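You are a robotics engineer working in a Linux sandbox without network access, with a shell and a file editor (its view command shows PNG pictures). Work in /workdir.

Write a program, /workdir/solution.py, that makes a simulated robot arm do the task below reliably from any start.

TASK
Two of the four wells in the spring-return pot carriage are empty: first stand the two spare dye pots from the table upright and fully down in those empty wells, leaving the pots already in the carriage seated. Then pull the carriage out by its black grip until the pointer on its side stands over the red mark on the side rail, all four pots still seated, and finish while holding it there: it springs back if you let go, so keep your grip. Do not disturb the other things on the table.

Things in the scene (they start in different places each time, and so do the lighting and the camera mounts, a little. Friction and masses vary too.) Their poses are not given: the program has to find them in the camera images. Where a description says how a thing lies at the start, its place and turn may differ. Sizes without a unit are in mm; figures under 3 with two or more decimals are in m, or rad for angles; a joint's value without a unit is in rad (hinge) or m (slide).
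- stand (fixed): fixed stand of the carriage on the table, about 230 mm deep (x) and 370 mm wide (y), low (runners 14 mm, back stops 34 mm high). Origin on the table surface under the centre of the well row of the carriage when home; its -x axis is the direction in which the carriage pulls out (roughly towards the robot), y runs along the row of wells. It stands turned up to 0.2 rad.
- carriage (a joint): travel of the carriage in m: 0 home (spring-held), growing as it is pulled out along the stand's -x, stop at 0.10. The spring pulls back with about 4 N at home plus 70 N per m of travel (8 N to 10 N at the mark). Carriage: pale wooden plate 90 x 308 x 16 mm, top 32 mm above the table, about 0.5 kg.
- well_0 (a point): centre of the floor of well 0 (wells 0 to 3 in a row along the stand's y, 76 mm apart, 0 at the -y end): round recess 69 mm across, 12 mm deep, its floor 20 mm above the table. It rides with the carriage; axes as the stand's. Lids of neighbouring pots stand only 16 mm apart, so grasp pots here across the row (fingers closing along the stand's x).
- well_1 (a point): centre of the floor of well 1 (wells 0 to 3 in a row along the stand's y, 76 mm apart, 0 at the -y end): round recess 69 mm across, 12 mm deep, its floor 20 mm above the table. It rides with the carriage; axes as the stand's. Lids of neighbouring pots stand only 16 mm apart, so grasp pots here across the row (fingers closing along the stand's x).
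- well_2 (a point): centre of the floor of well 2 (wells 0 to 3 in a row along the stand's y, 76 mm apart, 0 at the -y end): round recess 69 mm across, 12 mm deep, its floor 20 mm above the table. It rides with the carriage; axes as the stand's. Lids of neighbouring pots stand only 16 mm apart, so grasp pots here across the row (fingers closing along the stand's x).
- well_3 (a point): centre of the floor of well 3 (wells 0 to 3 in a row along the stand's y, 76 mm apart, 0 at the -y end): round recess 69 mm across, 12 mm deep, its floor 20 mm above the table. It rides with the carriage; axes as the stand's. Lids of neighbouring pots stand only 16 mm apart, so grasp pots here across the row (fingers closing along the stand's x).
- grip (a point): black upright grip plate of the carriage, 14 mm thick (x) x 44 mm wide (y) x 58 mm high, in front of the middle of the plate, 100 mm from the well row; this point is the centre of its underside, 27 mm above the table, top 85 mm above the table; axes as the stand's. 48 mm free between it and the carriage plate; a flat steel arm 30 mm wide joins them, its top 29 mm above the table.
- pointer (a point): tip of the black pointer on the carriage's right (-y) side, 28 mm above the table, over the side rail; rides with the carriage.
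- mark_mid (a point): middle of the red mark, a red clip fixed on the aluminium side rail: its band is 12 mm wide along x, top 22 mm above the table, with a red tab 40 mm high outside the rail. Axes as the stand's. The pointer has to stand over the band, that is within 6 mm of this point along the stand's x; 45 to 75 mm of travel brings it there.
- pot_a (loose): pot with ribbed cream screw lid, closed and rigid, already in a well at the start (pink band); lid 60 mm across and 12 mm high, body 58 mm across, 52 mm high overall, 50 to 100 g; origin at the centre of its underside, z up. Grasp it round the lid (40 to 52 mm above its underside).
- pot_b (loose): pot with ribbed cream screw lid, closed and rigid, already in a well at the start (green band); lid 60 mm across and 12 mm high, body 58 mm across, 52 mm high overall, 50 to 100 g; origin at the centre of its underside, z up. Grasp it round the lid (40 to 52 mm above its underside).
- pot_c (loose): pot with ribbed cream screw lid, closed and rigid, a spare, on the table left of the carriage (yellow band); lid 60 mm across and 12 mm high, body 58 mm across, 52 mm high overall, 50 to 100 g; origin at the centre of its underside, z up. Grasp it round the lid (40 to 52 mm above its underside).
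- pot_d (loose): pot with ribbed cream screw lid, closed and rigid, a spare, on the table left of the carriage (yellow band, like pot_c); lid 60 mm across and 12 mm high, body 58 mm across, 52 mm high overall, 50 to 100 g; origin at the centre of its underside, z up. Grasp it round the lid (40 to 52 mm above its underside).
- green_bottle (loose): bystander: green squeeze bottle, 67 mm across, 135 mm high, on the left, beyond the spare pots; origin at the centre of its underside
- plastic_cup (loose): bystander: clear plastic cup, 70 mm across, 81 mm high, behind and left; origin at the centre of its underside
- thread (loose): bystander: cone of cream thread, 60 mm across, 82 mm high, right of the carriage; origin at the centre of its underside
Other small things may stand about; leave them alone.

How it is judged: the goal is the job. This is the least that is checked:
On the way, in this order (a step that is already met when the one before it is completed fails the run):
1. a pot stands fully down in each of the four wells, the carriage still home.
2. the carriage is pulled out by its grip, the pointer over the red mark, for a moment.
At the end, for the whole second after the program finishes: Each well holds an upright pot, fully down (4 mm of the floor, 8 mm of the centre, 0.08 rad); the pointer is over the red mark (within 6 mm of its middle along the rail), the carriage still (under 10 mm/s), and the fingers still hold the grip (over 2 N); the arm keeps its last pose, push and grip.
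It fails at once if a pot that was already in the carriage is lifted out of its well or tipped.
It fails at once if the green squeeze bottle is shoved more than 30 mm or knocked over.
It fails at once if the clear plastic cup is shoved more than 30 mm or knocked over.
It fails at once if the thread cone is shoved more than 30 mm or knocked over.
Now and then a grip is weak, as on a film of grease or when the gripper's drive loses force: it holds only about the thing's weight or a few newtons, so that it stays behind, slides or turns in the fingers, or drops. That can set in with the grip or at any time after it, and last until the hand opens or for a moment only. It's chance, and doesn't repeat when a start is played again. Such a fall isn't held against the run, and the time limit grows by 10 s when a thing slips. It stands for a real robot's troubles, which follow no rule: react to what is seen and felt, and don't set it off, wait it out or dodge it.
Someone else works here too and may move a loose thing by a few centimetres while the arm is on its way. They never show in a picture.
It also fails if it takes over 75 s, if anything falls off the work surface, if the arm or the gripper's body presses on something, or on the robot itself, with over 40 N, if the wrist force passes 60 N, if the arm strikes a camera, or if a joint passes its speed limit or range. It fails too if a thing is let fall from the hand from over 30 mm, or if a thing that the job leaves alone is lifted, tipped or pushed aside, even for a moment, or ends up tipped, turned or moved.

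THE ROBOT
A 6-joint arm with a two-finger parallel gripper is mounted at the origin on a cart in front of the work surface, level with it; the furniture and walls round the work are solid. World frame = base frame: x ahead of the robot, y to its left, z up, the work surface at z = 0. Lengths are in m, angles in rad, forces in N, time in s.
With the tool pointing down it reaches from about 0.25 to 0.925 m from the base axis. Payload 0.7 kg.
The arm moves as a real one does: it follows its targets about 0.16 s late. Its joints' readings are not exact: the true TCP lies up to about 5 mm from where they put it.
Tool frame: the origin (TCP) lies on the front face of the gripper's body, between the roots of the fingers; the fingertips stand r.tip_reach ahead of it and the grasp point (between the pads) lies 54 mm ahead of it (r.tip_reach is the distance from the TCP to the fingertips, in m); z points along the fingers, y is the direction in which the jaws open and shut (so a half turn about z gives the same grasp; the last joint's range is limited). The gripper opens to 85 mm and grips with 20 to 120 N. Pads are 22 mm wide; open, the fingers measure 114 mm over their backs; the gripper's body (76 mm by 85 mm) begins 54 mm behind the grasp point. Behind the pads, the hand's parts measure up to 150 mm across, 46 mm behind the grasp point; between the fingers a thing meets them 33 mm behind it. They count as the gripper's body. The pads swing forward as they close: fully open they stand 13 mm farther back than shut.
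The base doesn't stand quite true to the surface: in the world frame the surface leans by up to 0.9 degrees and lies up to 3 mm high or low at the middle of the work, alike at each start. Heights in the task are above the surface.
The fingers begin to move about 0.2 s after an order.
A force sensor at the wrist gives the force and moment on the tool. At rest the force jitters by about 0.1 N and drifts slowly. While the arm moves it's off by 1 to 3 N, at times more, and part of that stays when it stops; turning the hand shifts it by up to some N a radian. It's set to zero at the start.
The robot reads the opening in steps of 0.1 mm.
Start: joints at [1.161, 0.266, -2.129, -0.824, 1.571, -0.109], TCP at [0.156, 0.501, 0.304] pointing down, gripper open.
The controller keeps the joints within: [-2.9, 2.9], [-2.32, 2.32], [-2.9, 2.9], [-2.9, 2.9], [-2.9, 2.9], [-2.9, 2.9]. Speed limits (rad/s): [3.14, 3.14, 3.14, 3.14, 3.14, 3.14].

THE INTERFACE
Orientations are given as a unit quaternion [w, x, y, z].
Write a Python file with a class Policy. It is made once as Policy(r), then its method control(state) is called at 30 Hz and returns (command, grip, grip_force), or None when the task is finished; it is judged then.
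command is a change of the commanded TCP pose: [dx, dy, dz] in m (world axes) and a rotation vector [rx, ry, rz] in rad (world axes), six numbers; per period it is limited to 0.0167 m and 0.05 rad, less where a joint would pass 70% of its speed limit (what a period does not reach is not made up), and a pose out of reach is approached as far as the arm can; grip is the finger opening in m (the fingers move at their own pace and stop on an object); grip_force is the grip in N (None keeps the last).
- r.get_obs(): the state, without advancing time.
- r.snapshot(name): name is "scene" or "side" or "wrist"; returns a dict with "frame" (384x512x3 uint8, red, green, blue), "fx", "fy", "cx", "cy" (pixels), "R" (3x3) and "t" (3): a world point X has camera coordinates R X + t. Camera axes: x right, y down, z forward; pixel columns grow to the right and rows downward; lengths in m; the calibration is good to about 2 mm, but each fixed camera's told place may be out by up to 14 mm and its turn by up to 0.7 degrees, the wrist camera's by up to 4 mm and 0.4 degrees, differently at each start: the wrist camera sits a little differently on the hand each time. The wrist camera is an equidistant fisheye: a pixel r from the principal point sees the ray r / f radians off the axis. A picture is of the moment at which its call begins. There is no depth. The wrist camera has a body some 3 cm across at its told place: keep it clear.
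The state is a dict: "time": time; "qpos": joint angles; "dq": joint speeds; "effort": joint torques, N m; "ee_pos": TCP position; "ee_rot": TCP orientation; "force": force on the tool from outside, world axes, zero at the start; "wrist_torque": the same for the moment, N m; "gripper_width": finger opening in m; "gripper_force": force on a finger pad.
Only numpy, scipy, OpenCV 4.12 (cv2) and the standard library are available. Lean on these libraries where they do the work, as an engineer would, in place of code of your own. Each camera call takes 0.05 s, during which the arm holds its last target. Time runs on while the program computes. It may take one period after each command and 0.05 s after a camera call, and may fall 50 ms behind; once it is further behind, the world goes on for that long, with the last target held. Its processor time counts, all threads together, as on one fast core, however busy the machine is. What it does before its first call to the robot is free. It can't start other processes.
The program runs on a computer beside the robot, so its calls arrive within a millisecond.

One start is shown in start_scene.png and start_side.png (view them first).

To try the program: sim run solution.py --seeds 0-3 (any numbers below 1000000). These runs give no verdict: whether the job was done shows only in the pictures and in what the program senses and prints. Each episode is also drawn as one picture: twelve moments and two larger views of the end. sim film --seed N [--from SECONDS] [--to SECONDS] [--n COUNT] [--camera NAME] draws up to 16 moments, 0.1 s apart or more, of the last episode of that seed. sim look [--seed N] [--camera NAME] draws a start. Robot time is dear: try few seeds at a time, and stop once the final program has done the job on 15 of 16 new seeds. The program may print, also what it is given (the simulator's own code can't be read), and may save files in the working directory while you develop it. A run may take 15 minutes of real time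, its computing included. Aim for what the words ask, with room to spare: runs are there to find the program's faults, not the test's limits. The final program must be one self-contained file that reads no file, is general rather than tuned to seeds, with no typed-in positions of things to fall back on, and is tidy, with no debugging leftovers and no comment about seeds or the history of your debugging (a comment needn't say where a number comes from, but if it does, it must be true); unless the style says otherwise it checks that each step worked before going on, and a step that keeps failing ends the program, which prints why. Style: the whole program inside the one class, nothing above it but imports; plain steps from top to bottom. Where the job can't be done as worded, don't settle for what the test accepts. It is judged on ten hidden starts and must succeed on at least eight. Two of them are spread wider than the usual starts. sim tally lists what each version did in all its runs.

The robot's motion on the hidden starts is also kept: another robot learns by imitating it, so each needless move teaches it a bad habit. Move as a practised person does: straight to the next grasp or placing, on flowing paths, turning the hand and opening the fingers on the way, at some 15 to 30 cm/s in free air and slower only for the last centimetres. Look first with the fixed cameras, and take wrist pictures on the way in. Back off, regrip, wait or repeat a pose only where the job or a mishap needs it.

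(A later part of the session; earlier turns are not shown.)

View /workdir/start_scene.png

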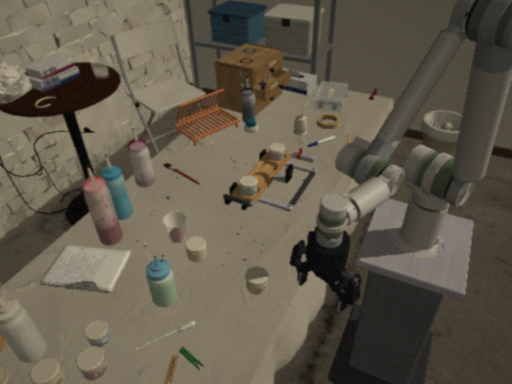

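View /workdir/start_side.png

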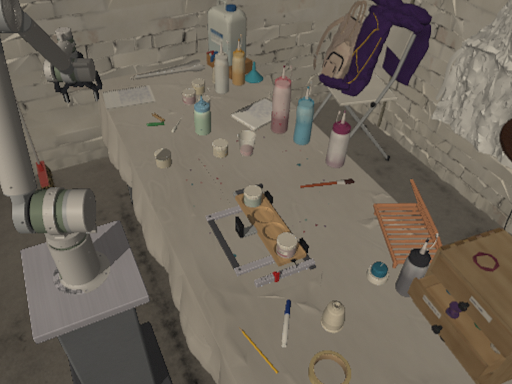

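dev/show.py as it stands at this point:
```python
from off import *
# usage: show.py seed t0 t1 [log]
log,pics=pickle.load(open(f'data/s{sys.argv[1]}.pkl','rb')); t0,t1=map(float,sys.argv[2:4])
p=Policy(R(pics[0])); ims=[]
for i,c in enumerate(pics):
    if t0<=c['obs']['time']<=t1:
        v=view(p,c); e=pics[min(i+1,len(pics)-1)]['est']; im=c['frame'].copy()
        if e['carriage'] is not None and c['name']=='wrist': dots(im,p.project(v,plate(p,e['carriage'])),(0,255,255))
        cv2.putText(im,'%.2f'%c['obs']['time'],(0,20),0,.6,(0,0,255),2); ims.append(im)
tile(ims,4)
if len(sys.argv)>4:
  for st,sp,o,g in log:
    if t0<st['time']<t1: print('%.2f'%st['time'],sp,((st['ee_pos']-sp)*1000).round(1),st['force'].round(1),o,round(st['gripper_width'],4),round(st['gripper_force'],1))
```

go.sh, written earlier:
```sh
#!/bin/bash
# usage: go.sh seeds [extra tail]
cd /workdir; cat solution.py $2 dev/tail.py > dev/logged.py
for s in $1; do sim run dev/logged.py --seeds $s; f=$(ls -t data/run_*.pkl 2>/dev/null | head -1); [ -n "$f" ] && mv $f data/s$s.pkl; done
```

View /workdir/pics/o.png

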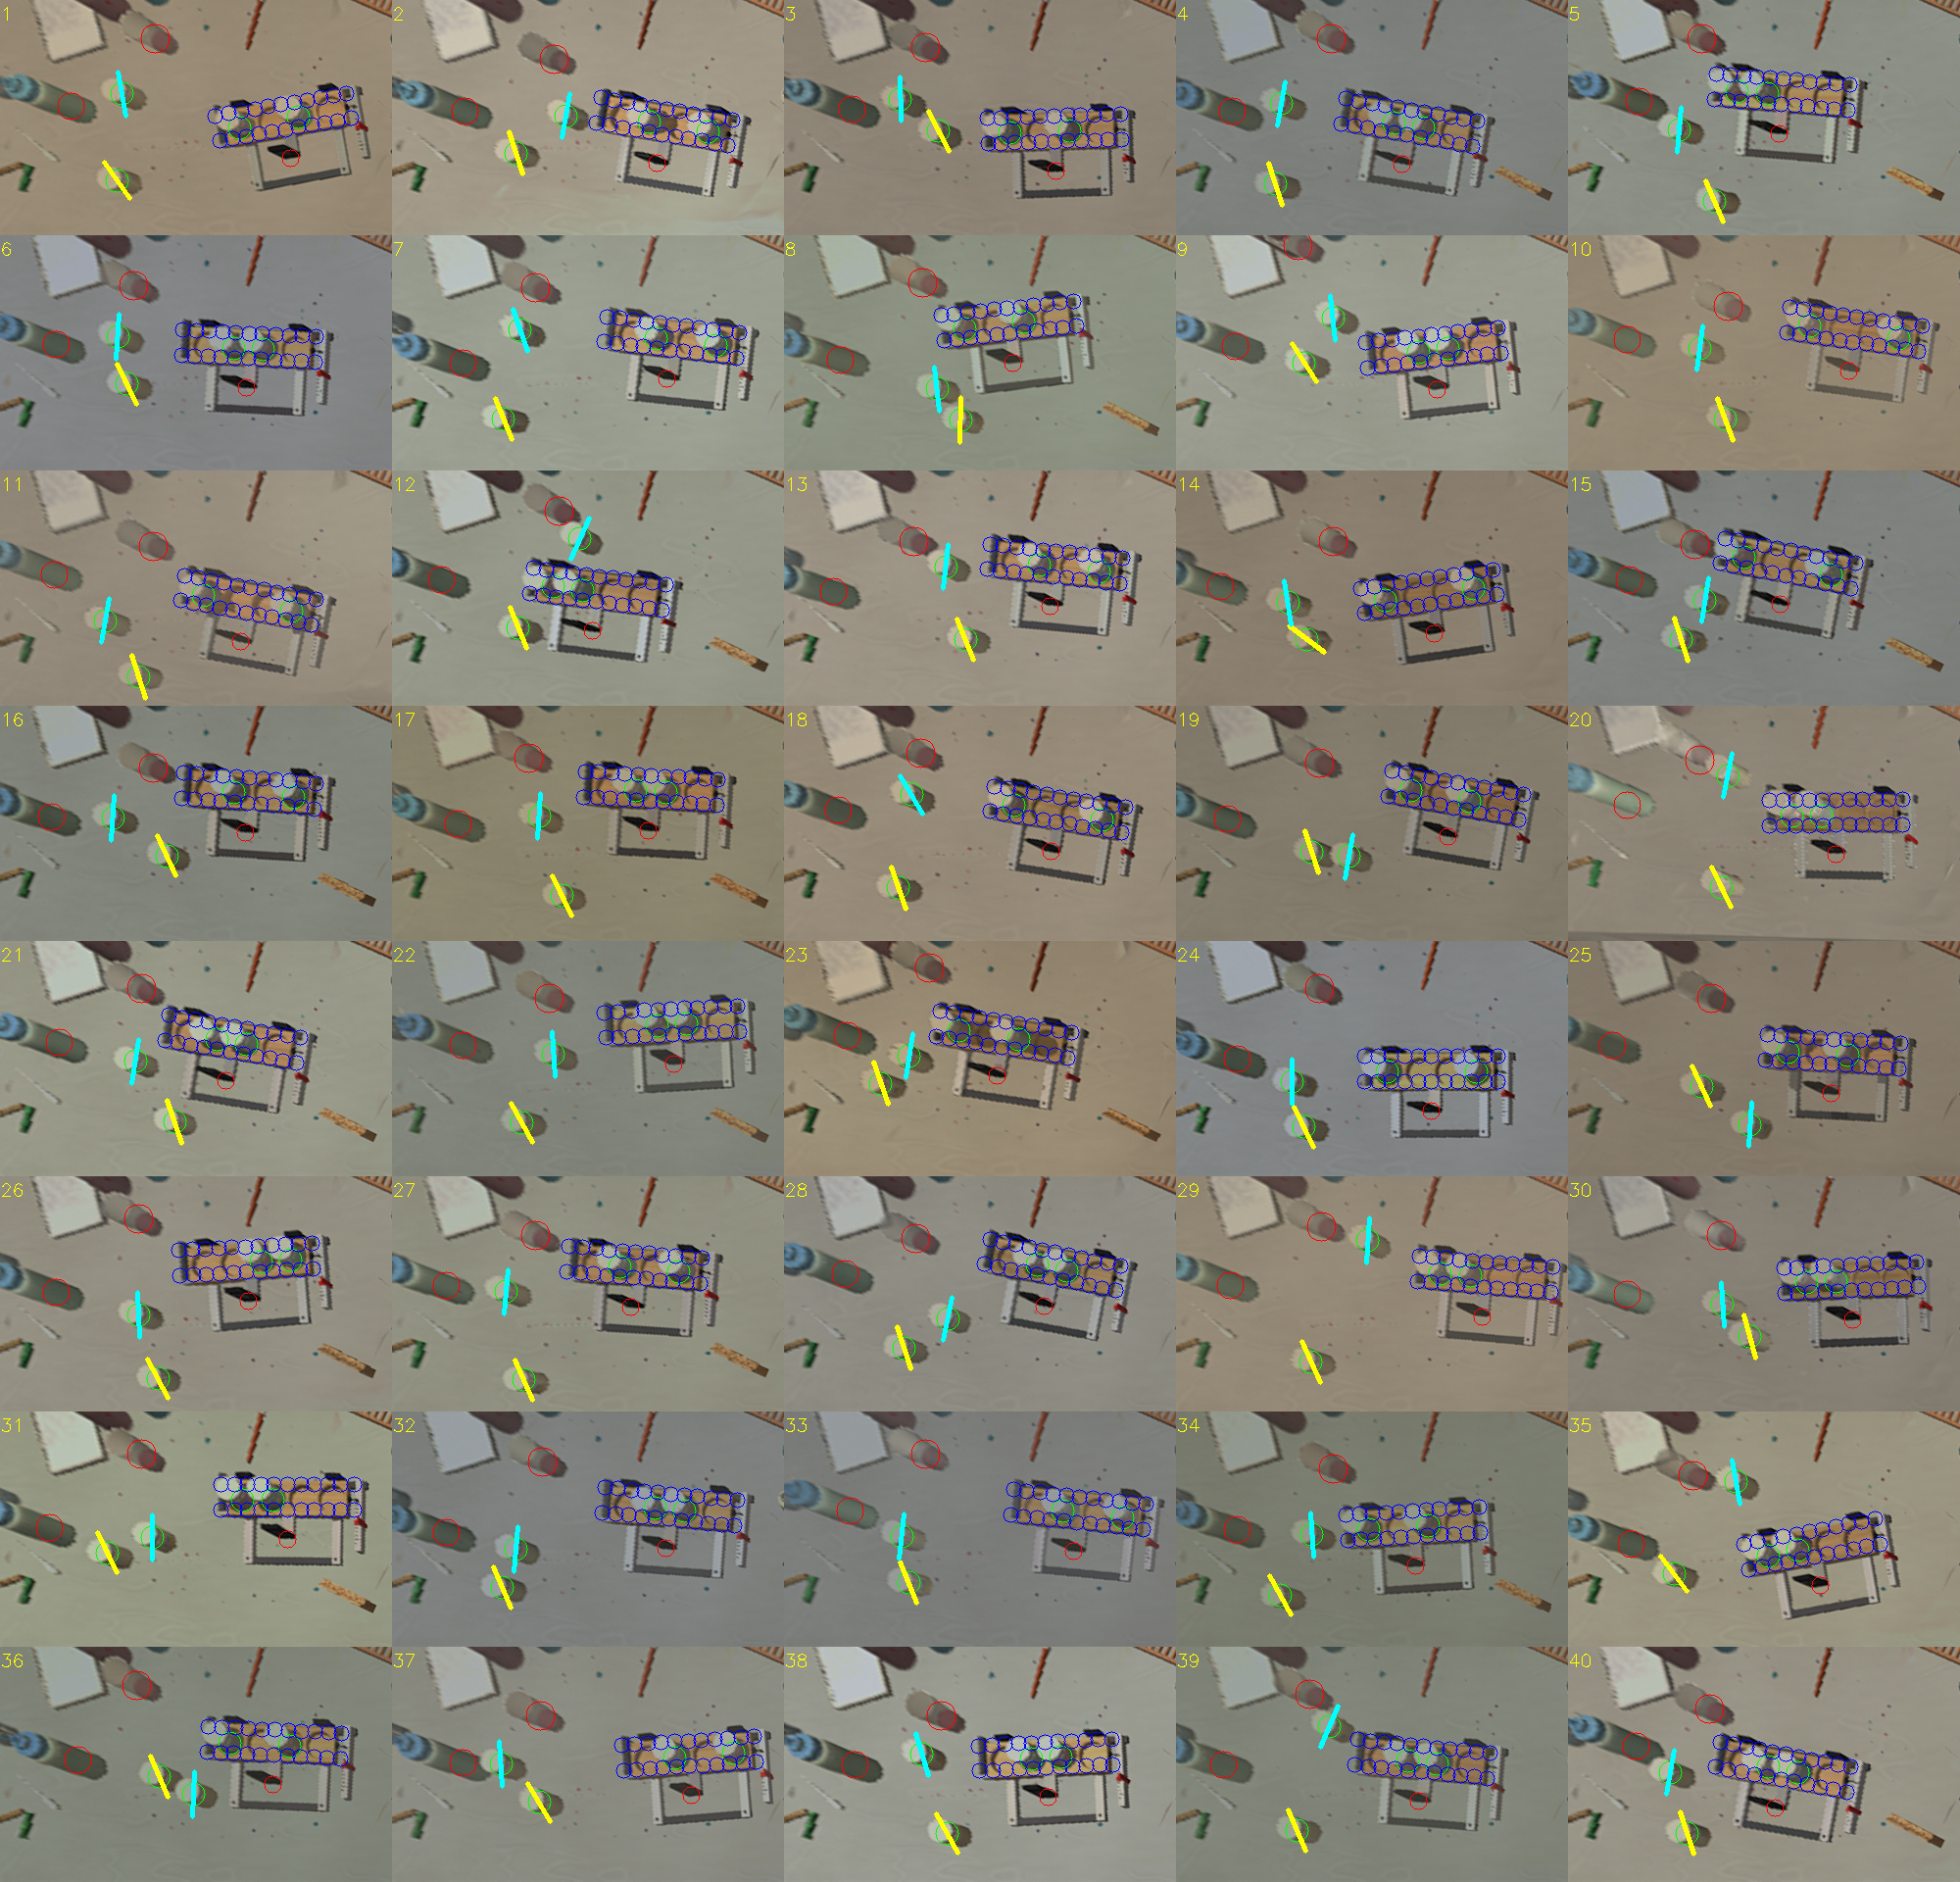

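```bash
cd /workdir && dev/go.sh 37 2>&1 | grep -v '^nb' | tail -70; sed 's/DROPS/[0.22]/' dev/drop.py > dev/d1.py; dev/go.sh 7 dev/d1.py 2>&1 | grep -v '^nb\|^mark' | tail -120
```

```text
seed 37: ran (20.77 s, 0.63 s of it while the program computed)
  peaks (forces smoothed over 0.04 s; joint_speed as a share of its limit): {'wrist_N': 21.11, 'joint_speed': 0.32}
  printed:
    pot 2.32 [0.4626 0.2732 0.0462] 0.86
    nb [0.496  0.3216 0.0805] [0.5646 0.3717 0.052 ] 0.06918976857112004
    pot 2.63 [0.4629 0.2742 0.0475] 0.92
    pot 2.95 [0.4633 0.2744 0.0475] 0.84
    pot 3.27 [0.4638 0.274  0.048 ] 0.84
    pot 3.58 [0.4644 0.2746 0.0472] 0.82
    carry 6.0 [ 0.1 -1.2 -9.9] 0.81 27 [ 0.5821 -0.1117 -0.005 ] -1.493
    carry 6.32 [-0.  -1.1 -9.7] 0.92 27 [ 0.5825 -0.1118 -0.0043] -1.49
    carry 6.63 [  0.4  -1.2 -10.4] 0.8 27 [ 0.5827 -0.1107 -0.0049] -1.489
    carry 6.95 [  0.4  -1.1 -12.3] 0.71 27 [ 0.5829 -0.1102 -0.0049] -1.489
    carry 7.67 [  0.3  -1.1 -10.5] 0.87 28 [ 0.5832 -0.1102 -0.0051] -1.488
    down [ 1.1799 -0.9883  2.057 ]
    seated [ 2.1706 -1.1301  1.7046] 0.8879770132211539
    pot 10.13 [0.5589 0.3831 0.0364] 0.3
    pot 10.45 [0.5603 0.375  0.0434] 0.91
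    pot 10.77 [0.5605 0.3736 0.0448] 0.92
    pot 11.08 [0.5606 0.3731 0.0462] 0.82
    pot 11.4 [0.5613 0.3734 0.0464] 0.88
    pot 11.72 [0.5618 0.374  0.0459] 0.94
    carry 13.63 [ -0.1  -1.  -11.1] 0.87 27 [ 0.5832 -0.1102 -0.0051] -1.488
    carry 13.95 [ -0.   -1.  -11.5] 0.9 27 [ 0.5831 -0.112  -0.0046] -1.486
    carry 14.27 [  0.4  -1.1 -12. ] 0.68 27 [ 0.5829 -0.1119 -0.0041] -1.488
    carry 14.58 [  0.1  -1.1 -11.6] 0.76 27 [ 0.5829 -0.1119 -0.0041] -1.49
    carry 15.37 [  0.2  -0.9 -11.8] 0.93 28 [ 0.5831 -0.1117 -0.004 ] -1.49
    down [ 0.017  -0.0637  1.5363]
    seated [ 0.8454 -0.0932  1.716 ] 0.8459607637845553
    mark 16.0 False [ 0.5832 -0.1116 -0.0041] -1.492
    mark 16.32 False [ 0.5829 -0.1112 -0.0042] -1.493
    mark 16.63 False [ 0.5831 -0.115  -0.0044] -1.494
    mark 16.95 0.060375 [ 0.5831 -0.1115 -0.0042] -1.491
    mark 17.27 0.060374999999999894 [ 0.5834 -0.1115 -0.0045] -1.488
    mark 17.42 0.060749999999999915 [ 0.5837 -0.1116 -0.0045] -1.489
    to go -1.4302355127363287e-16 [ 9.5728 -4.8443  2.0145] 50.28941988945007
seed 37 drawn, picture: /workdir/pics/film_20_37.png
1 run
seed 7: ran (41.67 s, 2.73 s of it while the program computed)
  peaks (forces smoothed over 0.04 s; joint_speed as a share of its limit): {'wrist_N': 41.77, 'joint_speed': 0.58}
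  printed:
    pot 2.34 [0.3895 0.3649 0.0485] 0.85
    pot 2.66 [0.39   0.3652 0.0488] 0.89
    pot 2.98 [0.3903 0.3653 0.049 ] 0.86
    pot 3.29 [0.3906 0.365  0.0496] 0.86
    pot 3.61 [0.3912 0.3645 0.05  ] 0.95
    DROP 5.9083 [-0.1417  0.2192  0.144 ]
    lost 6.17
    standing 6.86 [0.5997 0.0436 0.0825] 0.33
    search 8.91 0.36 [np.float64(0.47), np.float64(0.35), np.float64(0.01)] [0.439  0.0156 0.0316] [ 0.9907 -0.0996 -0.0931]
    search 10.93 0.43 [np.float64(0.63), np.float64(0.47), np.float64(0.29)] [0.6087 0.1598 0.0222] [-0.3759  0.9219  0.0942]
    pot 13.65 [0.5964 0.1796 0.0185] 0.59
    pot 13.97 [0.5978 0.1768 0.0157] 0.69
    pot 14.28 [0.5993 0.1763 0.0186] 0.64
    pot 14.6 [0.5981 0.1779 0.0266] 0.76
    pot 14.92 [0.5991 0.178  0.0268] 0.71
    pot 15.23 [0.5988 0.1791 0.0295] 0.71
    standing 20.88 [0.3832 0.3801 0.0505] 0.83
    pot 22.73 [0.3847 0.381  0.0504] 0.91
    pot 23.05 [0.3853 0.3808 0.0506] 0.89
    pot 23.37 [0.3855 0.3805 0.0499] 0.87
    pot 23.68 [0.3858 0.3802 0.0499] 0.87
    pot 24.0 [0.386  0.3802 0.0495] 0.92
    carry 26.78 [-1.8 -0.9 -8.1] 0.94 27 [ 0.5958 -0.0692 -0.0026] -1.675
    carry 27.1 [-1.6 -1.1 -8.4] 0.86 27 [ 0.5952 -0.0692 -0.002 ] -1.679
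    carry 27.42 [-1.3 -1.2 -9.4] 0.73 27 [ 0.5951 -0.0679 -0.001 ] -1.678
    carry 27.73 [-1.5 -1.1 -8.8] 0.67 27 [ 0.5952 -0.0678 -0.0011] -1.679
    carry 28.75 [-0.8 -1.1 -9.6] 0.77 28 [ 0.5954 -0.0681 -0.0011] -1.678
    down [ 4.697  -2.119   1.9404]
    seated [ 5.6966 -2.5497  2.0764] 0.7008903209979718
    pot 30.68 [0.5669 0.3169 0.0526] 0.11
    pot 31.0 [0.6181 0.328  0.0471] 0.72
    pot 31.32 [0.6186 0.326  0.0487] 0.85
    pot 31.63 [0.6194 0.325  0.0502] 0.91
    pot 31.95 [0.6198 0.3253 0.0494] 0.96
    carry 33.5 [-1.9 -0.9 -9.3] 0.95 27 [ 0.5954 -0.0681 -0.0011] -1.678
    carry 33.82 [-1.9 -0.9 -9.3] 0.95 27 [ 0.5955 -0.0696 -0.002 ] -1.682
    carry 34.13 [-1.7 -1.1 -9.5] 0.81 27 [ 0.5955 -0.0697 -0.002 ] -1.681
    carry 35.28 [ -0.6  -1.2 -11. ] 0.77 27 [ 0.5958 -0.0697 -0.0017] -1.679
    down [ 4.7771 -3.1027  1.6679]
    seated [ 5.3971 -3.3814  2.0671] 0.6559514265794021
    mark 35.92 False [ 0.596  -0.0698 -0.0015] -1.678
    mark 36.23 False [ 0.5958 -0.0695 -0.0015] -1.679
    mark 36.55 False [ 0.5953 -0.0713 -0.002 ] -1.68
    mark 36.87 0.06912499999999998 [ 0.5957 -0.069  -0.0022] -1.679
    mark 37.18 0.06899999999999996 [ 0.5958 -0.0689 -0.0022] -1.677
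    mark 37.37 0.06899999999999991 [ 0.5959 -0.0687 -0.0019] -1.677
    to go 0.003249999999999877 [ 8.5597 -1.2731 -7.5526] 46.21601700782776
    to go 0.0006249999999998716 [ 9.4617 -1.1714 -5.2262] 47.62688934803009
seed 7 drawn, picture: /workdir/pics/film_21_7.png
1 run
```

```bash
cd /workdir && python3 - <<'EOF'
import pickle,numpy as np
np.set_printoptions(precision=4,suppress=True,linewidth=200)
log,pics=pickle.load(open('data/s7.pkl','rb'))
for st,sp,o,g in log:
    if np.linalg.norm(st['force'])>12: print('%.2f'%st['time'],st['force'].round(1),end=' | ')
EOF
echo; python3 dev/show.py 7 33.4 35.7 l | tail -60
```

View /workdir/pics/film_21_7.png

```text
28.88 [-4.7  0.1 11.3] | 28.92 [-9.5  1.7 15.2] | 28.95 [-14.9   2.8  23.7] | 35.48 [-9.8  1.1 14. ] | 37.73 [-28.7  12.3  29.1] | 37.77 [-30.    7.9  23.9] | 37.80 [-26.1   8.9  33.7] | 37.83 [-24.7   4.8  28. ] | 37.87 [-24.4   4.8  27.5] | 37.90 [-24.3   4.8  27.5] | 37.93 [-24.4   4.8  27.4] | 37.97 [-24.4   4.7  27.5] | 38.00 [-23.8   4.7  27.2] | 38.03 [-17.4   2.6  21.1] | 38.07 [-8.1 -0.4 10.1] | 38.67 [ 8.3 -2.2 -9.4] | 38.70 [  7.9  -3.  -12.8] | 38.73 [  8.3  -3.7 -16.2] | 38.77 [  8.2  -2.9 -17. ] | 38.80 [  7.9  -2.8 -17.2] | 38.83 [  8.3  -2.1 -16.4] | 38.87 [  7.7  -2.5 -15.9] | 38.90 [  7.8  -2.3 -15.2] | 38.93 [  7.6  -2.4 -14.3] | 38.97 [  7.3  -2.4 -13.8] | 39.00 [  7.5  -2.3 -12.3] | 39.03 [  7.8  -2.2 -11.7] | 39.07 [  8.   -2.2 -11.3] | 39.10 [  7.8  -1.8 -10.6] | 39.13 [  8.   -1.7 -10.2] | 39.17 [ 8.  -2.  -9.7] | 39.20 [ 7.9 -2.1 -9.3] | 
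33.45 [0.6135 0.1796 0.1852] [ 7.2 61.   0.2] [-0.3 -1.  -1.1] 0.0 0.0593 27.1
33.53 [0.613  0.1701 0.1855] [ 6.8 47.8 -0. ] [ 0.1 -2.  -0.8] 0.0 0.0593 27.1
33.57 [0.6124 0.1606 0.1859] [ 7.1 48.8 -0.4] [-0.8 -1.  -0.1] 0.0 0.0593 27.1
33.60 [0.6119 0.1512 0.1863] [ 7.3 49.7 -0.8] [-1.7 -0.8 -0.6] 0.0 0.0593 27.1
33.63 [0.6113 0.1419 0.1868] [ 7.5 50.1 -1.2] [-2.3 -0.8 -1.5] 0.0 0.0593 27.1
33.67 [0.6107 0.1328 0.1873] [ 7.6 49.9 -1.6] [-1.9 -0.8 -1.2] 0.0 0.0593 27.1
33.70 [0.6102 0.124  0.1876] [ 7.6 49.3 -1.7] [-1.4 -0.7 -0.5] 0.0 0.0593 27.0
33.73 [0.6095 0.1096 0.1878] [ 7.7 54.2 -1.6] [-1.2 -1.1 -0.8] 0.0 0.0593 27.0
33.77 [0.609  0.0962 0.1878] [ 7.8 58.3 -1.3] [-1.5 -0.9 -0.6] 0.0 0.0593 27.0
33.85 [0.6087 0.0889 0.1877] [ 6.7 41.9 -0.1] [-2.2 -1.4  0. ] 0.0 0.0593 27.0
33.88 [0.6085 0.082  0.1875] [ 6.5 40.5  0.4] [-2.8 -1.2 -0.4] 0.0 0.0593 27.0
33.92 [0.6083 0.0755 0.1873] [ 6.2 39.2  0.8] [-1.6 -0.5 -2. ] 0.0 0.0593 27.0
33.95 [0.6082 0.0694 0.1866] [ 6.  37.4  1.6] [-2.2 -0.7 -1.6] 0.0 0.0593 27.0
33.98 [0.608  0.0639 0.185 ] [ 5.8 35.2  3.3] [-2.3 -0.8 -1.1] 0.0 0.0593 27.0
34.02 [0.6079 0.059  0.1825] [ 5.6 32.6  5.8] [-1.9 -0.8 -1.2] 0.0 0.0593 27.0
34.05 [0.6076 0.0519 0.1763] [ 5.6 32.5 11.8] [-2.  -1.2 -1. ] 0.0 0.0593 27.0
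34.08 [0.6074 0.0467 0.1683] [ 5.7 31.  19.5] [-1.2 -1.1 -0.8] 0.0 0.0593 27.0
34.17 [0.6072 0.0446 0.1631] [ 5.6 18.  23.5] [-1.5 -2.6  0.1] 0.0 0.0593 27.0
34.20 [0.6071 0.043  0.1578] [ 5.8 14.9 27.7] [-1.7 -2.2  0.7] 0.0 0.0593 27.0
34.23 [0.607  0.0421 0.1526] [ 6.  11.8 30.9] [-1.1 -1.5  1.2] 0.0 0.0593 27.0
34.27 [0.607  0.0418 0.1475] [ 6.1  8.5 32.6] [-0.6 -1.4  0.7] 0.0 0.0593 27.0
34.30 [0.6069 0.0418 0.1429] [ 6.   5.5 32.8] [-1.9 -1.2 -0.6] 0.0 0.0593 27.0
34.33 [0.6069 0.0418 0.1388] [ 5.7  2.9 31.9] [-1.3 -1.8 -0.9] 0.0 0.0593 27.0
34.37 [0.6069 0.0418 0.1354] [ 5.5  0.9 30.2] [-1.3 -1.7 -0.8] 0.0 0.0593 27.0
34.40 [0.6069 0.0418 0.1327] [ 5.2 -0.5 27.8] [-1.1 -0.6 -1. ] 0.0 0.0593 27.0
34.43 [0.6069 0.0418 0.1306] [ 5.  -1.4 24.8] [-1.3 -1.2 -1. ] 0.0 0.0593 27.0
34.47 [0.6069 0.0418 0.1294] [ 4.9 -2.  21.3] [-1.8 -1.6 -1.6] 0.0 0.0593 27.0
34.50 [0.6069 0.0418 0.1286] [ 4.7 -2.4 17.8] [-1.1 -1.4 -1.1] 0.0 0.0593 27.0
34.53 [0.6069 0.0418 0.1277] [ 4.6 -2.6 14.9] [-1.8 -1.4 -1.3] 0.0 0.0593 27.0
34.57 [0.6069 0.0418 0.1266] [ 4.5 -2.6 12.7] [-1.4 -0.4 -0.7] 0.0 0.0593 27.0
34.60 [0.6069 0.0418 0.1255] [ 4.4 -2.6 11. ] [-1.4 -0.4 -0.8] 0.0 0.0593 27.0
34.63 [0.6069 0.0418 0.1243] [ 4.4 -2.6 10.1] [-1.5 -0.8 -0.8] 0.0 0.0593 27.0
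34.67 [0.6069 0.0418 0.123 ] [ 4.4 -2.6  9.6] [-1.5 -1.  -0.6] 0.0 0.0593 27.0
34.70 [0.6069 0.0418 0.1218] [ 4.5 -2.6  9.4] [-0.9 -0.8 -0.5] 0.0 0.0593 27.0
34.73 [0.6069 0.0418 0.1205] [ 4.5 -2.6  9.4] [-1.1 -0.5 -0.6] 0.0 0.0593 27.0
34.77 [0.6069 0.0418 0.1193] [ 4.6 -2.6  9.4] [-1.1 -0.7 -0.1] 0.0 0.0593 27.0
34.80 [0.6069 0.0418 0.1181] [ 4.6 -2.6  9.2] [-1.7 -1.2 -0.3] 0.0 0.0593 27.0
34.83 [0.6069 0.0418 0.1171] [ 4.6 -2.6  9. ] [-1.7 -1.1 -0.7] 0.0 0.0593 27.0
34.87 [0.6069 0.0418 0.1162] [ 4.6 -2.6  8.6] [-1.2 -0.7 -0.9] 0.0 0.0593 27.0
34.90 [0.6069 0.0418 0.1154] [ 4.6 -2.6  8. ] [-1.1 -0.7 -1. ] 0.0 0.0593 27.0
34.93 [0.6069 0.0418 0.1147] [ 4.5 -2.6  7.3] [-1.2 -0.7 -0.4] 0.0 0.0593 27.0
34.97 [0.6069 0.0418 0.1142] [ 4.5 -2.6  6.6] [-1.4 -0.9 -0.2] 0.0 0.0593 27.0
35.00 [0.6069 0.0418 0.1138] [ 4.4 -2.6  5.8] [-0.9 -0.7 -0.5] 0.0 0.0593 27.0
35.03 [0.6069 0.0418 0.1136] [ 4.4 -2.6  5. ] [-0.7 -1.  -0.7] 0.0 0.0593 27.0
35.07 [0.6069 0.0418 0.1133] [ 4.4 -2.6  4.3] [-1.1 -0.8 -0.7] 0.0 0.0593 27.0
35.10 [0.6069 0.0418 0.113 ] [ 4.3 -2.6  3.9] [-1.2 -0.8 -0.3] 0.0 0.0593 27.0
35.13 [0.6069 0.0418 0.1126] [ 4.3 -2.6  3.6] [-1.  -1.  -0.7] 0.0 0.0593 27.0
35.17 [0.6069 0.0418 0.1122] [ 4.3 -2.6  3.5] [-1.2 -1.  -0.7] 0.0 0.0593 27.0
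35.20 [0.6069 0.0418 0.1118] [ 4.3 -2.6  3.5] [-1.9 -1.3 -0.1] 0.0 0.0593 27.1
35.23 [0.6117 0.0392 0.1152] [-0.3  0.  -0. ] [-2.5 -1.1  3.8] 0.082 0.0593 27.4
35.32 [0.6117 0.0392 0.1152] [ 0.1  0.  -0.1] [-3.6 -0.8  8.7] 0.082 0.0593 27.7
35.35 [0.6117 0.0392 0.1152] [ 0.2  0.  -0.1] [-1.9 -1.7  8.5] 0.082 0.0593 27.7
35.38 [0.6117 0.0392 0.1152] [ 0.2 -0.  -0.1] [-2.1 -1.4  8.1] 0.082 0.0593 27.7
35.42 [0.6117 0.0392 0.1152] [ 0.4 -0.3 -0.1] [-3.2 -0.4  7.5] 0.082 0.0593 27.6
35.45 [0.6117 0.0392 0.1152] [ 0.7 -0.5 -0.1] [-6.   0.6  9.2] 0.082 0.0593 27.8
35.48 [0.6117 0.0392 0.1152] [ 0.9 -0.7 -0.1] [-9.8  1.1 14. ] 0.082 0.0593 28.2
35.52 [0.6117 0.0392 0.1152] [ 0.8 -1.1 -0.6] [-2.1 -1.5 -1. ] 0.082 0.0629 0.0
35.55 [0.6117 0.0392 0.1157] [ 1.  -1.4 -1.1] [-1.4 -0.9 -0.4] 0.082 0.0675 0.0
35.63 [0.6117 0.0392 0.1172] [ 2.  -1.8 -2.2] [-1.5 -0.7 -0. ] 0.082 0.0788 0.0
35.67 [0.6117 0.0392 0.1197] [ 2.4 -1.9 -4.4] [-1.5 -0.8  0.3] 0.082 0.0817 0.0
```

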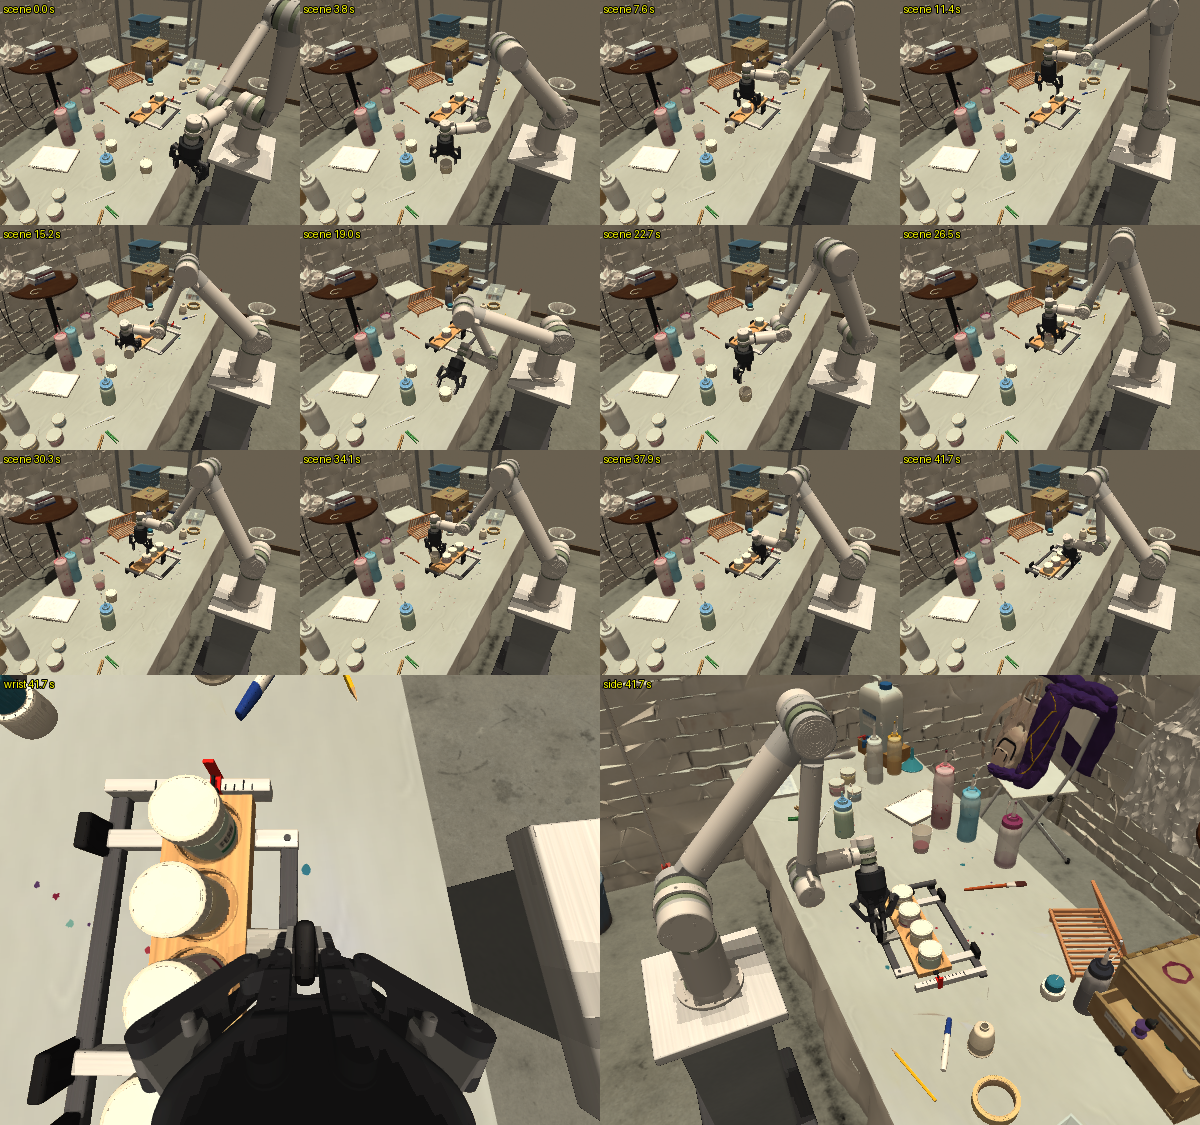

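```bash
cd /workdir && python3 - <<'EOF'
import pickle,numpy as np
np.set_printoptions(precision=3,suppress=True,linewidth=200)
for name in ('7','37'):
  log,pics=pickle.load(open(f'data/s{name}.pkl','rb'))
  T=np.array([l[0]['time'] for l in log]); S=np.array([l[1] for l in log]); E=np.array([l[0]['ee_pos'] for l in log])
  for i in range(0,len(log),8 if name=='7' else 12):
    st=log[i][0]
    if name=='7' and not 10<T[i]<26: continue
    d=E[i]-np.array([np.interp(T[i]-.19,T,S[:,k]) for k in range(3)])
    print('%.2f'%T[i],(d*1000).round(1),st['qpos'],'%.2f'%abs(st['dq']).max(),abs(st['dq']).argmax())
EOF
```

```text
10.97 [0.5 0.3 1.2] [ 0.14   0.186 -2.116 -0.732  1.57   1.65 ] 0.01 2
11.23 [-0.2  0.3  1.1] [ 0.14   0.186 -2.117 -0.732  1.571  1.635] 0.16 5
11.50 [-0.6  0.   2.4] [ 0.138  0.193 -2.117 -0.741  1.578  1.558] 0.41 5
11.77 [-1.9 -0.2  0.9] [ 0.135  0.213 -2.117 -0.754  1.592  1.412] 0.65 5
12.03 [-3.2 -0.3 -0.4] [ 0.132  0.243 -2.109 -0.76   1.61   1.203] 0.87 5
12.30 [-2.5 -0.3  0.5] [ 0.13   0.281 -2.085 -0.755  1.626  0.941] 1.03 5
12.57 [-2.  -2.2  0.6] [ 0.13   0.327 -2.047 -0.723  1.63   0.641] 1.14 5
12.83 [-1.4 -4.3  0.8] [ 0.138  0.378 -1.998 -0.679  1.613  0.32 ] 1.19 5
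13.10 [-1.3 -4.6  0.9] [ 0.158  0.431 -1.947 -0.64   1.57  -0.007] 1.19 5
13.37 [-1.3 -4.8  0.9] [ 0.185  0.483 -1.908 -0.628  1.506 -0.325] 1.14 5
13.68 [-1.8 -4.9  0.3] [ 0.219  0.54  -1.888 -0.665  1.418 -0.68 ] 0.86 5
14.00 [ 1.6 -4.2  3.1] [ 0.246  0.593 -1.901 -0.781  1.335 -1.009] 0.86 5
14.32 [ 1.6 -4.2  3.1] [ 0.261  0.646 -1.934 -0.932  1.274 -1.301] 0.73 5
14.63 [ 1.5 -4.3  2.8] [ 0.27   0.683 -1.957 -1.055  1.241 -1.52 ] 0.50 5
14.95 [ 2.3 -4.1  1.5] [ 0.276  0.733 -1.975 -1.168  1.229 -1.645] 0.40 3
15.27 [ 0.6 -4.6  3.1] [ 0.278  0.852 -1.98  -1.296  1.227 -1.677] 0.32 1
15.53 [-0.7 -1.9  1.3] [ 0.284  0.885 -1.977 -1.325  1.225 -1.678] 0.03 0
15.80 [ 0.1 -0.   0.9] [ 0.288  0.885 -1.974 -1.326  1.224 -1.678] 0.00 0
16.07 [0.7 0.4 0.2] [ 0.288  0.845 -1.974 -1.283  1.224 -1.676] 0.36 1
16.33 [1.8 2.  0.2] [ 0.291  0.741 -1.986 -1.185  1.284 -1.645] 0.46 4
16.60 [1.4 1.7 1. ] [ 0.299  0.681 -2.04  -1.156  1.466 -1.561] 0.88 4
16.87 [1.5 2.  1.4] [ 0.311  0.66  -2.155 -1.278  1.735 -1.435] 1.09 4
17.13 [4.2 1.9 4.9] [ 0.335  0.724 -2.305 -1.613  2.007 -1.262] 1.62 3
17.40 [ 7.9 -0.1  4.4] [ 0.375  0.901 -2.402 -2.073  2.193 -1.051] 1.70 3
17.67 [ 7.3 -2.6  2.4] [ 0.412  1.097 -2.407 -2.419  2.269 -0.893] 0.86 3
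17.93 [ 5.2 -2.3  4.1] [ 0.419  1.195 -2.377 -2.518  2.281 -0.86 ] 0.15 1
18.20 [ 4.7 -2.3  2.2] [ 0.419  1.228 -2.362 -2.538  2.283 -0.858] 0.11 1
18.47 [ 4.4 -2.4  1.6] [ 0.419  1.247 -2.354 -2.547  2.283 -0.858] 0.04 1
18.73 [ 5.  -2.   2.6] [ 0.419  1.248 -2.35  -2.538  2.285 -0.868] 0.27 3
19.00 [ 3.  -0.3 -0.1] [ 0.416  1.232 -2.352 -2.506  2.282 -0.886] 0.05 2
19.27 [ 4.  -3.2  1.7] [ 0.387  1.202 -2.396 -2.498  2.292 -0.918] 0.28 2
19.53 [ 4.8 -2.6  1.5] [ 0.332  1.141 -2.477 -2.475  2.315 -0.982] 0.28 2
19.80 [ 4.8 -1.8  2.3] [ 0.3    1.067 -2.532 -2.426  2.328 -1.022] 0.43 1
20.07 [ 6.2 -5.  -2. ] [ 0.329  0.865 -2.55  -2.201  2.238 -1.018] 1.37 3
20.33 [ 5.3 -6.4 -2.5] [ 0.46   0.633 -2.457 -1.766  1.963 -0.962] 1.81 3
20.60 [ 4.7 -7.7 -1.3] [ 0.597  0.518 -2.291 -1.321  1.689 -0.873] 1.35 3
20.92 [ 4.2 -7.5 -0. ] [ 0.656  0.499 -2.194 -1.108  1.569 -0.821] 0.12 3
21.18 [ 4.5 -3.9  1.5] [ 0.663  0.499 -2.185 -1.098  1.562 -0.797] 0.21 5
21.45 [ 4.4 -3.   2.7] [ 0.665  0.499 -2.184 -1.098  1.562 -0.696] 0.53 5
21.72 [ 4.2 -3.   4.1] [ 0.665  0.499 -2.184 -1.098  1.564 -0.509] 0.83 5
21.98 [ 4.5 -2.2  4.5] [ 0.665  0.505 -2.184 -1.104  1.568 -0.249] 1.07 5
22.25 [ 5.1 -1.1  5.4] [ 0.665  0.512 -2.184 -1.115  1.574  0.066] 1.22 5
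22.52 [ 5.5 -0.1  6. ] [ 0.665  0.521 -2.186 -1.13   1.579  0.412] 1.29 5
22.83 [5.3 0.1 6.2] [ 0.665  0.532 -2.191 -1.151  1.583  0.805] 1.04 5
23.15 [5.1 0.4 6.3] [ 0.665  0.544 -2.192 -1.17   1.586  1.19 ] 1.05 5
23.47 [4.8 0.7 6.1] [ 0.665  0.552 -2.195 -1.187  1.586  1.509] 0.78 5
23.78 [5.2 1.2 7.2] [ 0.665  0.582 -2.203 -1.23   1.586  1.706] 0.41 5
24.10 [5.1 1.6 9.7] [ 0.665  0.721 -2.216 -1.381  1.586  1.775] 0.44 3
24.37 [3.9 0.6 5.2] [ 0.665  0.79  -2.218 -1.448  1.586  1.779] 0.08 3
24.63 [ 4.7 -1.2  3.2] [ 0.661  0.796 -2.22  -1.457  1.586  1.78 ] 0.01 0
24.90 [ 3.3 -3.1 -0.1] [ 0.66   0.776 -2.223 -1.427  1.586  1.78 ] 0.32 3
25.17 [ 2.1 -4.5 -2.4] [ 0.659  0.651 -2.223 -1.299  1.586  1.78 ] 0.57 3
25.43 [ 2.9 -4.7 -3.6] [ 0.638  0.54  -2.217 -1.188  1.586  1.772] 0.23 1
25.70 [ 5.1 -4.1 -0.2] [ 0.571  0.511 -2.238 -1.18   1.587  1.742] 0.33 0
25.97 [ 5.1 -4.  -0.1] [ 0.464  0.497 -2.274 -1.201  1.587  1.693] 0.47 0
0.00 [-0.1  0.1  0. ] [ 1.161  0.266 -2.129 -0.823  1.571 -0.109] 0.00 0
1.13 [-0.1  0.6  0.8] [ 1.147  0.266 -2.138 -0.834  1.571 -0.073] 0.25 5
1.53 [0.5 0.1 3.8] [ 1.063  0.267 -2.189 -0.892  1.571  0.103] 0.59 5
1.93 [0.5 0.6 4.1] [ 0.917  0.299 -2.25  -0.986  1.571  0.394] 0.80 5
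2.38 [0.7 0.9 4.1] [ 0.72   0.376 -2.283 -1.096  1.571  0.77 ] 0.58 5
2.83 [-4.5  1.2  3.3] [ 0.554  0.48  -2.281 -1.19   1.571  1.147] 0.81 5
3.33 [-2.6 -0.1  0.7] [ 0.446  0.567 -2.235 -1.233  1.57   1.424] 0.28 5
3.78 [-0.5  0.4  6.3] [ 0.428  0.763 -2.233 -1.427  1.57   1.469] 0.33 1
4.18 [0.1 0.2 1.8] [ 0.428  0.801 -2.229 -1.461  1.57   1.469] 0.01 2
4.58 [-0.3  0.1 -0.7] [ 0.428  0.74  -2.229 -1.393  1.57   1.469] 0.46 1
4.98 [ 0.7 -0.6 -2.7] [ 0.402  0.563 -2.22  -1.214  1.57   1.459] 0.23 1
5.38 [ 2.  -1.  -0.3] [ 0.27   0.537 -2.242 -1.205  1.57   1.398] 0.45 0
5.78 [-0.4 -0.8  0.4] [ 0.065  0.535 -2.244 -1.206  1.57   1.304] 0.55 0
6.23 [-1.2  0.   2.5] [-0.164  0.562 -2.16  -1.154  1.569  1.209] 0.46 0
6.73 [-1.   2.9  1.5] [-0.32   0.616 -2.05  -1.099  1.569  1.153] 0.20 1
7.18 [0.4 0.1 1.5] [-0.342  0.744 -2.036 -1.208  1.569  1.147] 0.16 3
7.58 [ 1.1 -0.8  1.5] [-0.342  0.781 -2.036 -1.249  1.569  1.147] 0.07 1
8.08 [-1.   0.1 -2.1] [-0.342  0.786 -2.036 -1.249  1.567  1.148] 0.04 3
8.48 [-1.  -0.   0.1] [-0.342  0.684 -2.028 -1.139  1.567  1.148] 0.49 3
8.88 [ 0.3 -0.9 -0.7] [-0.316  0.551 -2.01  -0.996  1.567  1.178] 0.19 0
9.28 [ 0.4  1.8 -0.1] [-0.2    0.527 -2.05  -1.005  1.567  1.29 ] 0.38 0
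9.68 [0.4 1.4 0. ] [-0.018  0.518 -2.07  -1.014  1.567  1.471] 0.51 0
10.08 [-1.6  0.3  3. ] [ 0.189  0.531 -2.029 -0.991  1.567  1.677] 0.50 0
10.58 [ -1.4 -10.3   3. ] [ 0.397  0.589 -1.899 -0.919  1.567  1.884] 0.32 0
11.03 [-0.5 -1.2 -1.3] [ 0.494  0.659 -1.796 -0.881  1.569  1.981] 0.20 1
11.53 [ 2.3  1.3 10.4] [ 0.503  0.834 -1.807 -1.071  1.569  1.991] 0.36 3
11.98 [0.6 0.4 1.4] [ 0.503  0.893 -1.808 -1.131  1.57   1.991] 0.01 1
12.38 [-0.6 -0.5 -1.7] [ 0.503  0.886 -1.808 -1.117  1.57   1.991] 0.22 3
12.78 [-1.8  2.7 -1.4] [ 0.502  0.751 -1.81  -0.99   1.57   1.985] 0.33 1
13.18 [-0.5 -1.2 -0.9] [ 0.413  0.678 -1.897 -1.     1.57   1.9  ] 0.33 0
13.58 [-0.  -1.  -0.6] [ 0.25   0.629 -2.022 -1.076  1.57   1.738] 0.47 0
14.08 [-0.6 10.2 -0.5] [ 0.021  0.596 -2.106 -1.128  1.57   1.51 ] 0.39 0
14.53 [0.5 1.3 2.4] [-0.09   0.648 -2.125 -1.207  1.57   1.398] 0.38 3
14.98 [0.2 0.4 1.1] [-0.095  0.736 -2.131 -1.298  1.57   1.393] 0.09 3
15.43 [0.9 0.2 2.7] [-0.096  0.765 -2.131 -1.331  1.57   1.393] 0.00 3
15.88 [-1.1 -0.1 -1.6] [-0.096  0.761 -2.131 -1.315  1.569  1.393] 0.16 3
16.38 [-0.6 -0.8 -1.7] [-0.109  0.599 -2.175 -1.221  1.476  1.381] 0.49 4
16.83 [4.3 2.8 3.3] [-0.17   0.616 -2.359 -1.511  1.207  1.305] 0.84 3
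17.33 [ 0.6 -1.5  4.6] [-0.194  0.827 -2.405 -1.791  1.138  1.273] 0.14 1
17.78 [ 0.1 -0.5  1. ] [-0.192  0.841 -2.405 -1.806  1.137  1.269] 0.01 0
18.18 [0.2 0.1 1. ] [-0.191  0.845 -2.414 -1.821  1.133  1.267] 0.15 3
18.58 [1.9 1.4 1.2] [-0.21   0.87  -2.502 -1.947  1.135  1.243] 0.40 3
18.98 [3.2 2.2 1.3] [-0.228  0.903 -2.576 -2.063  1.14   1.222] 0.10 3
```

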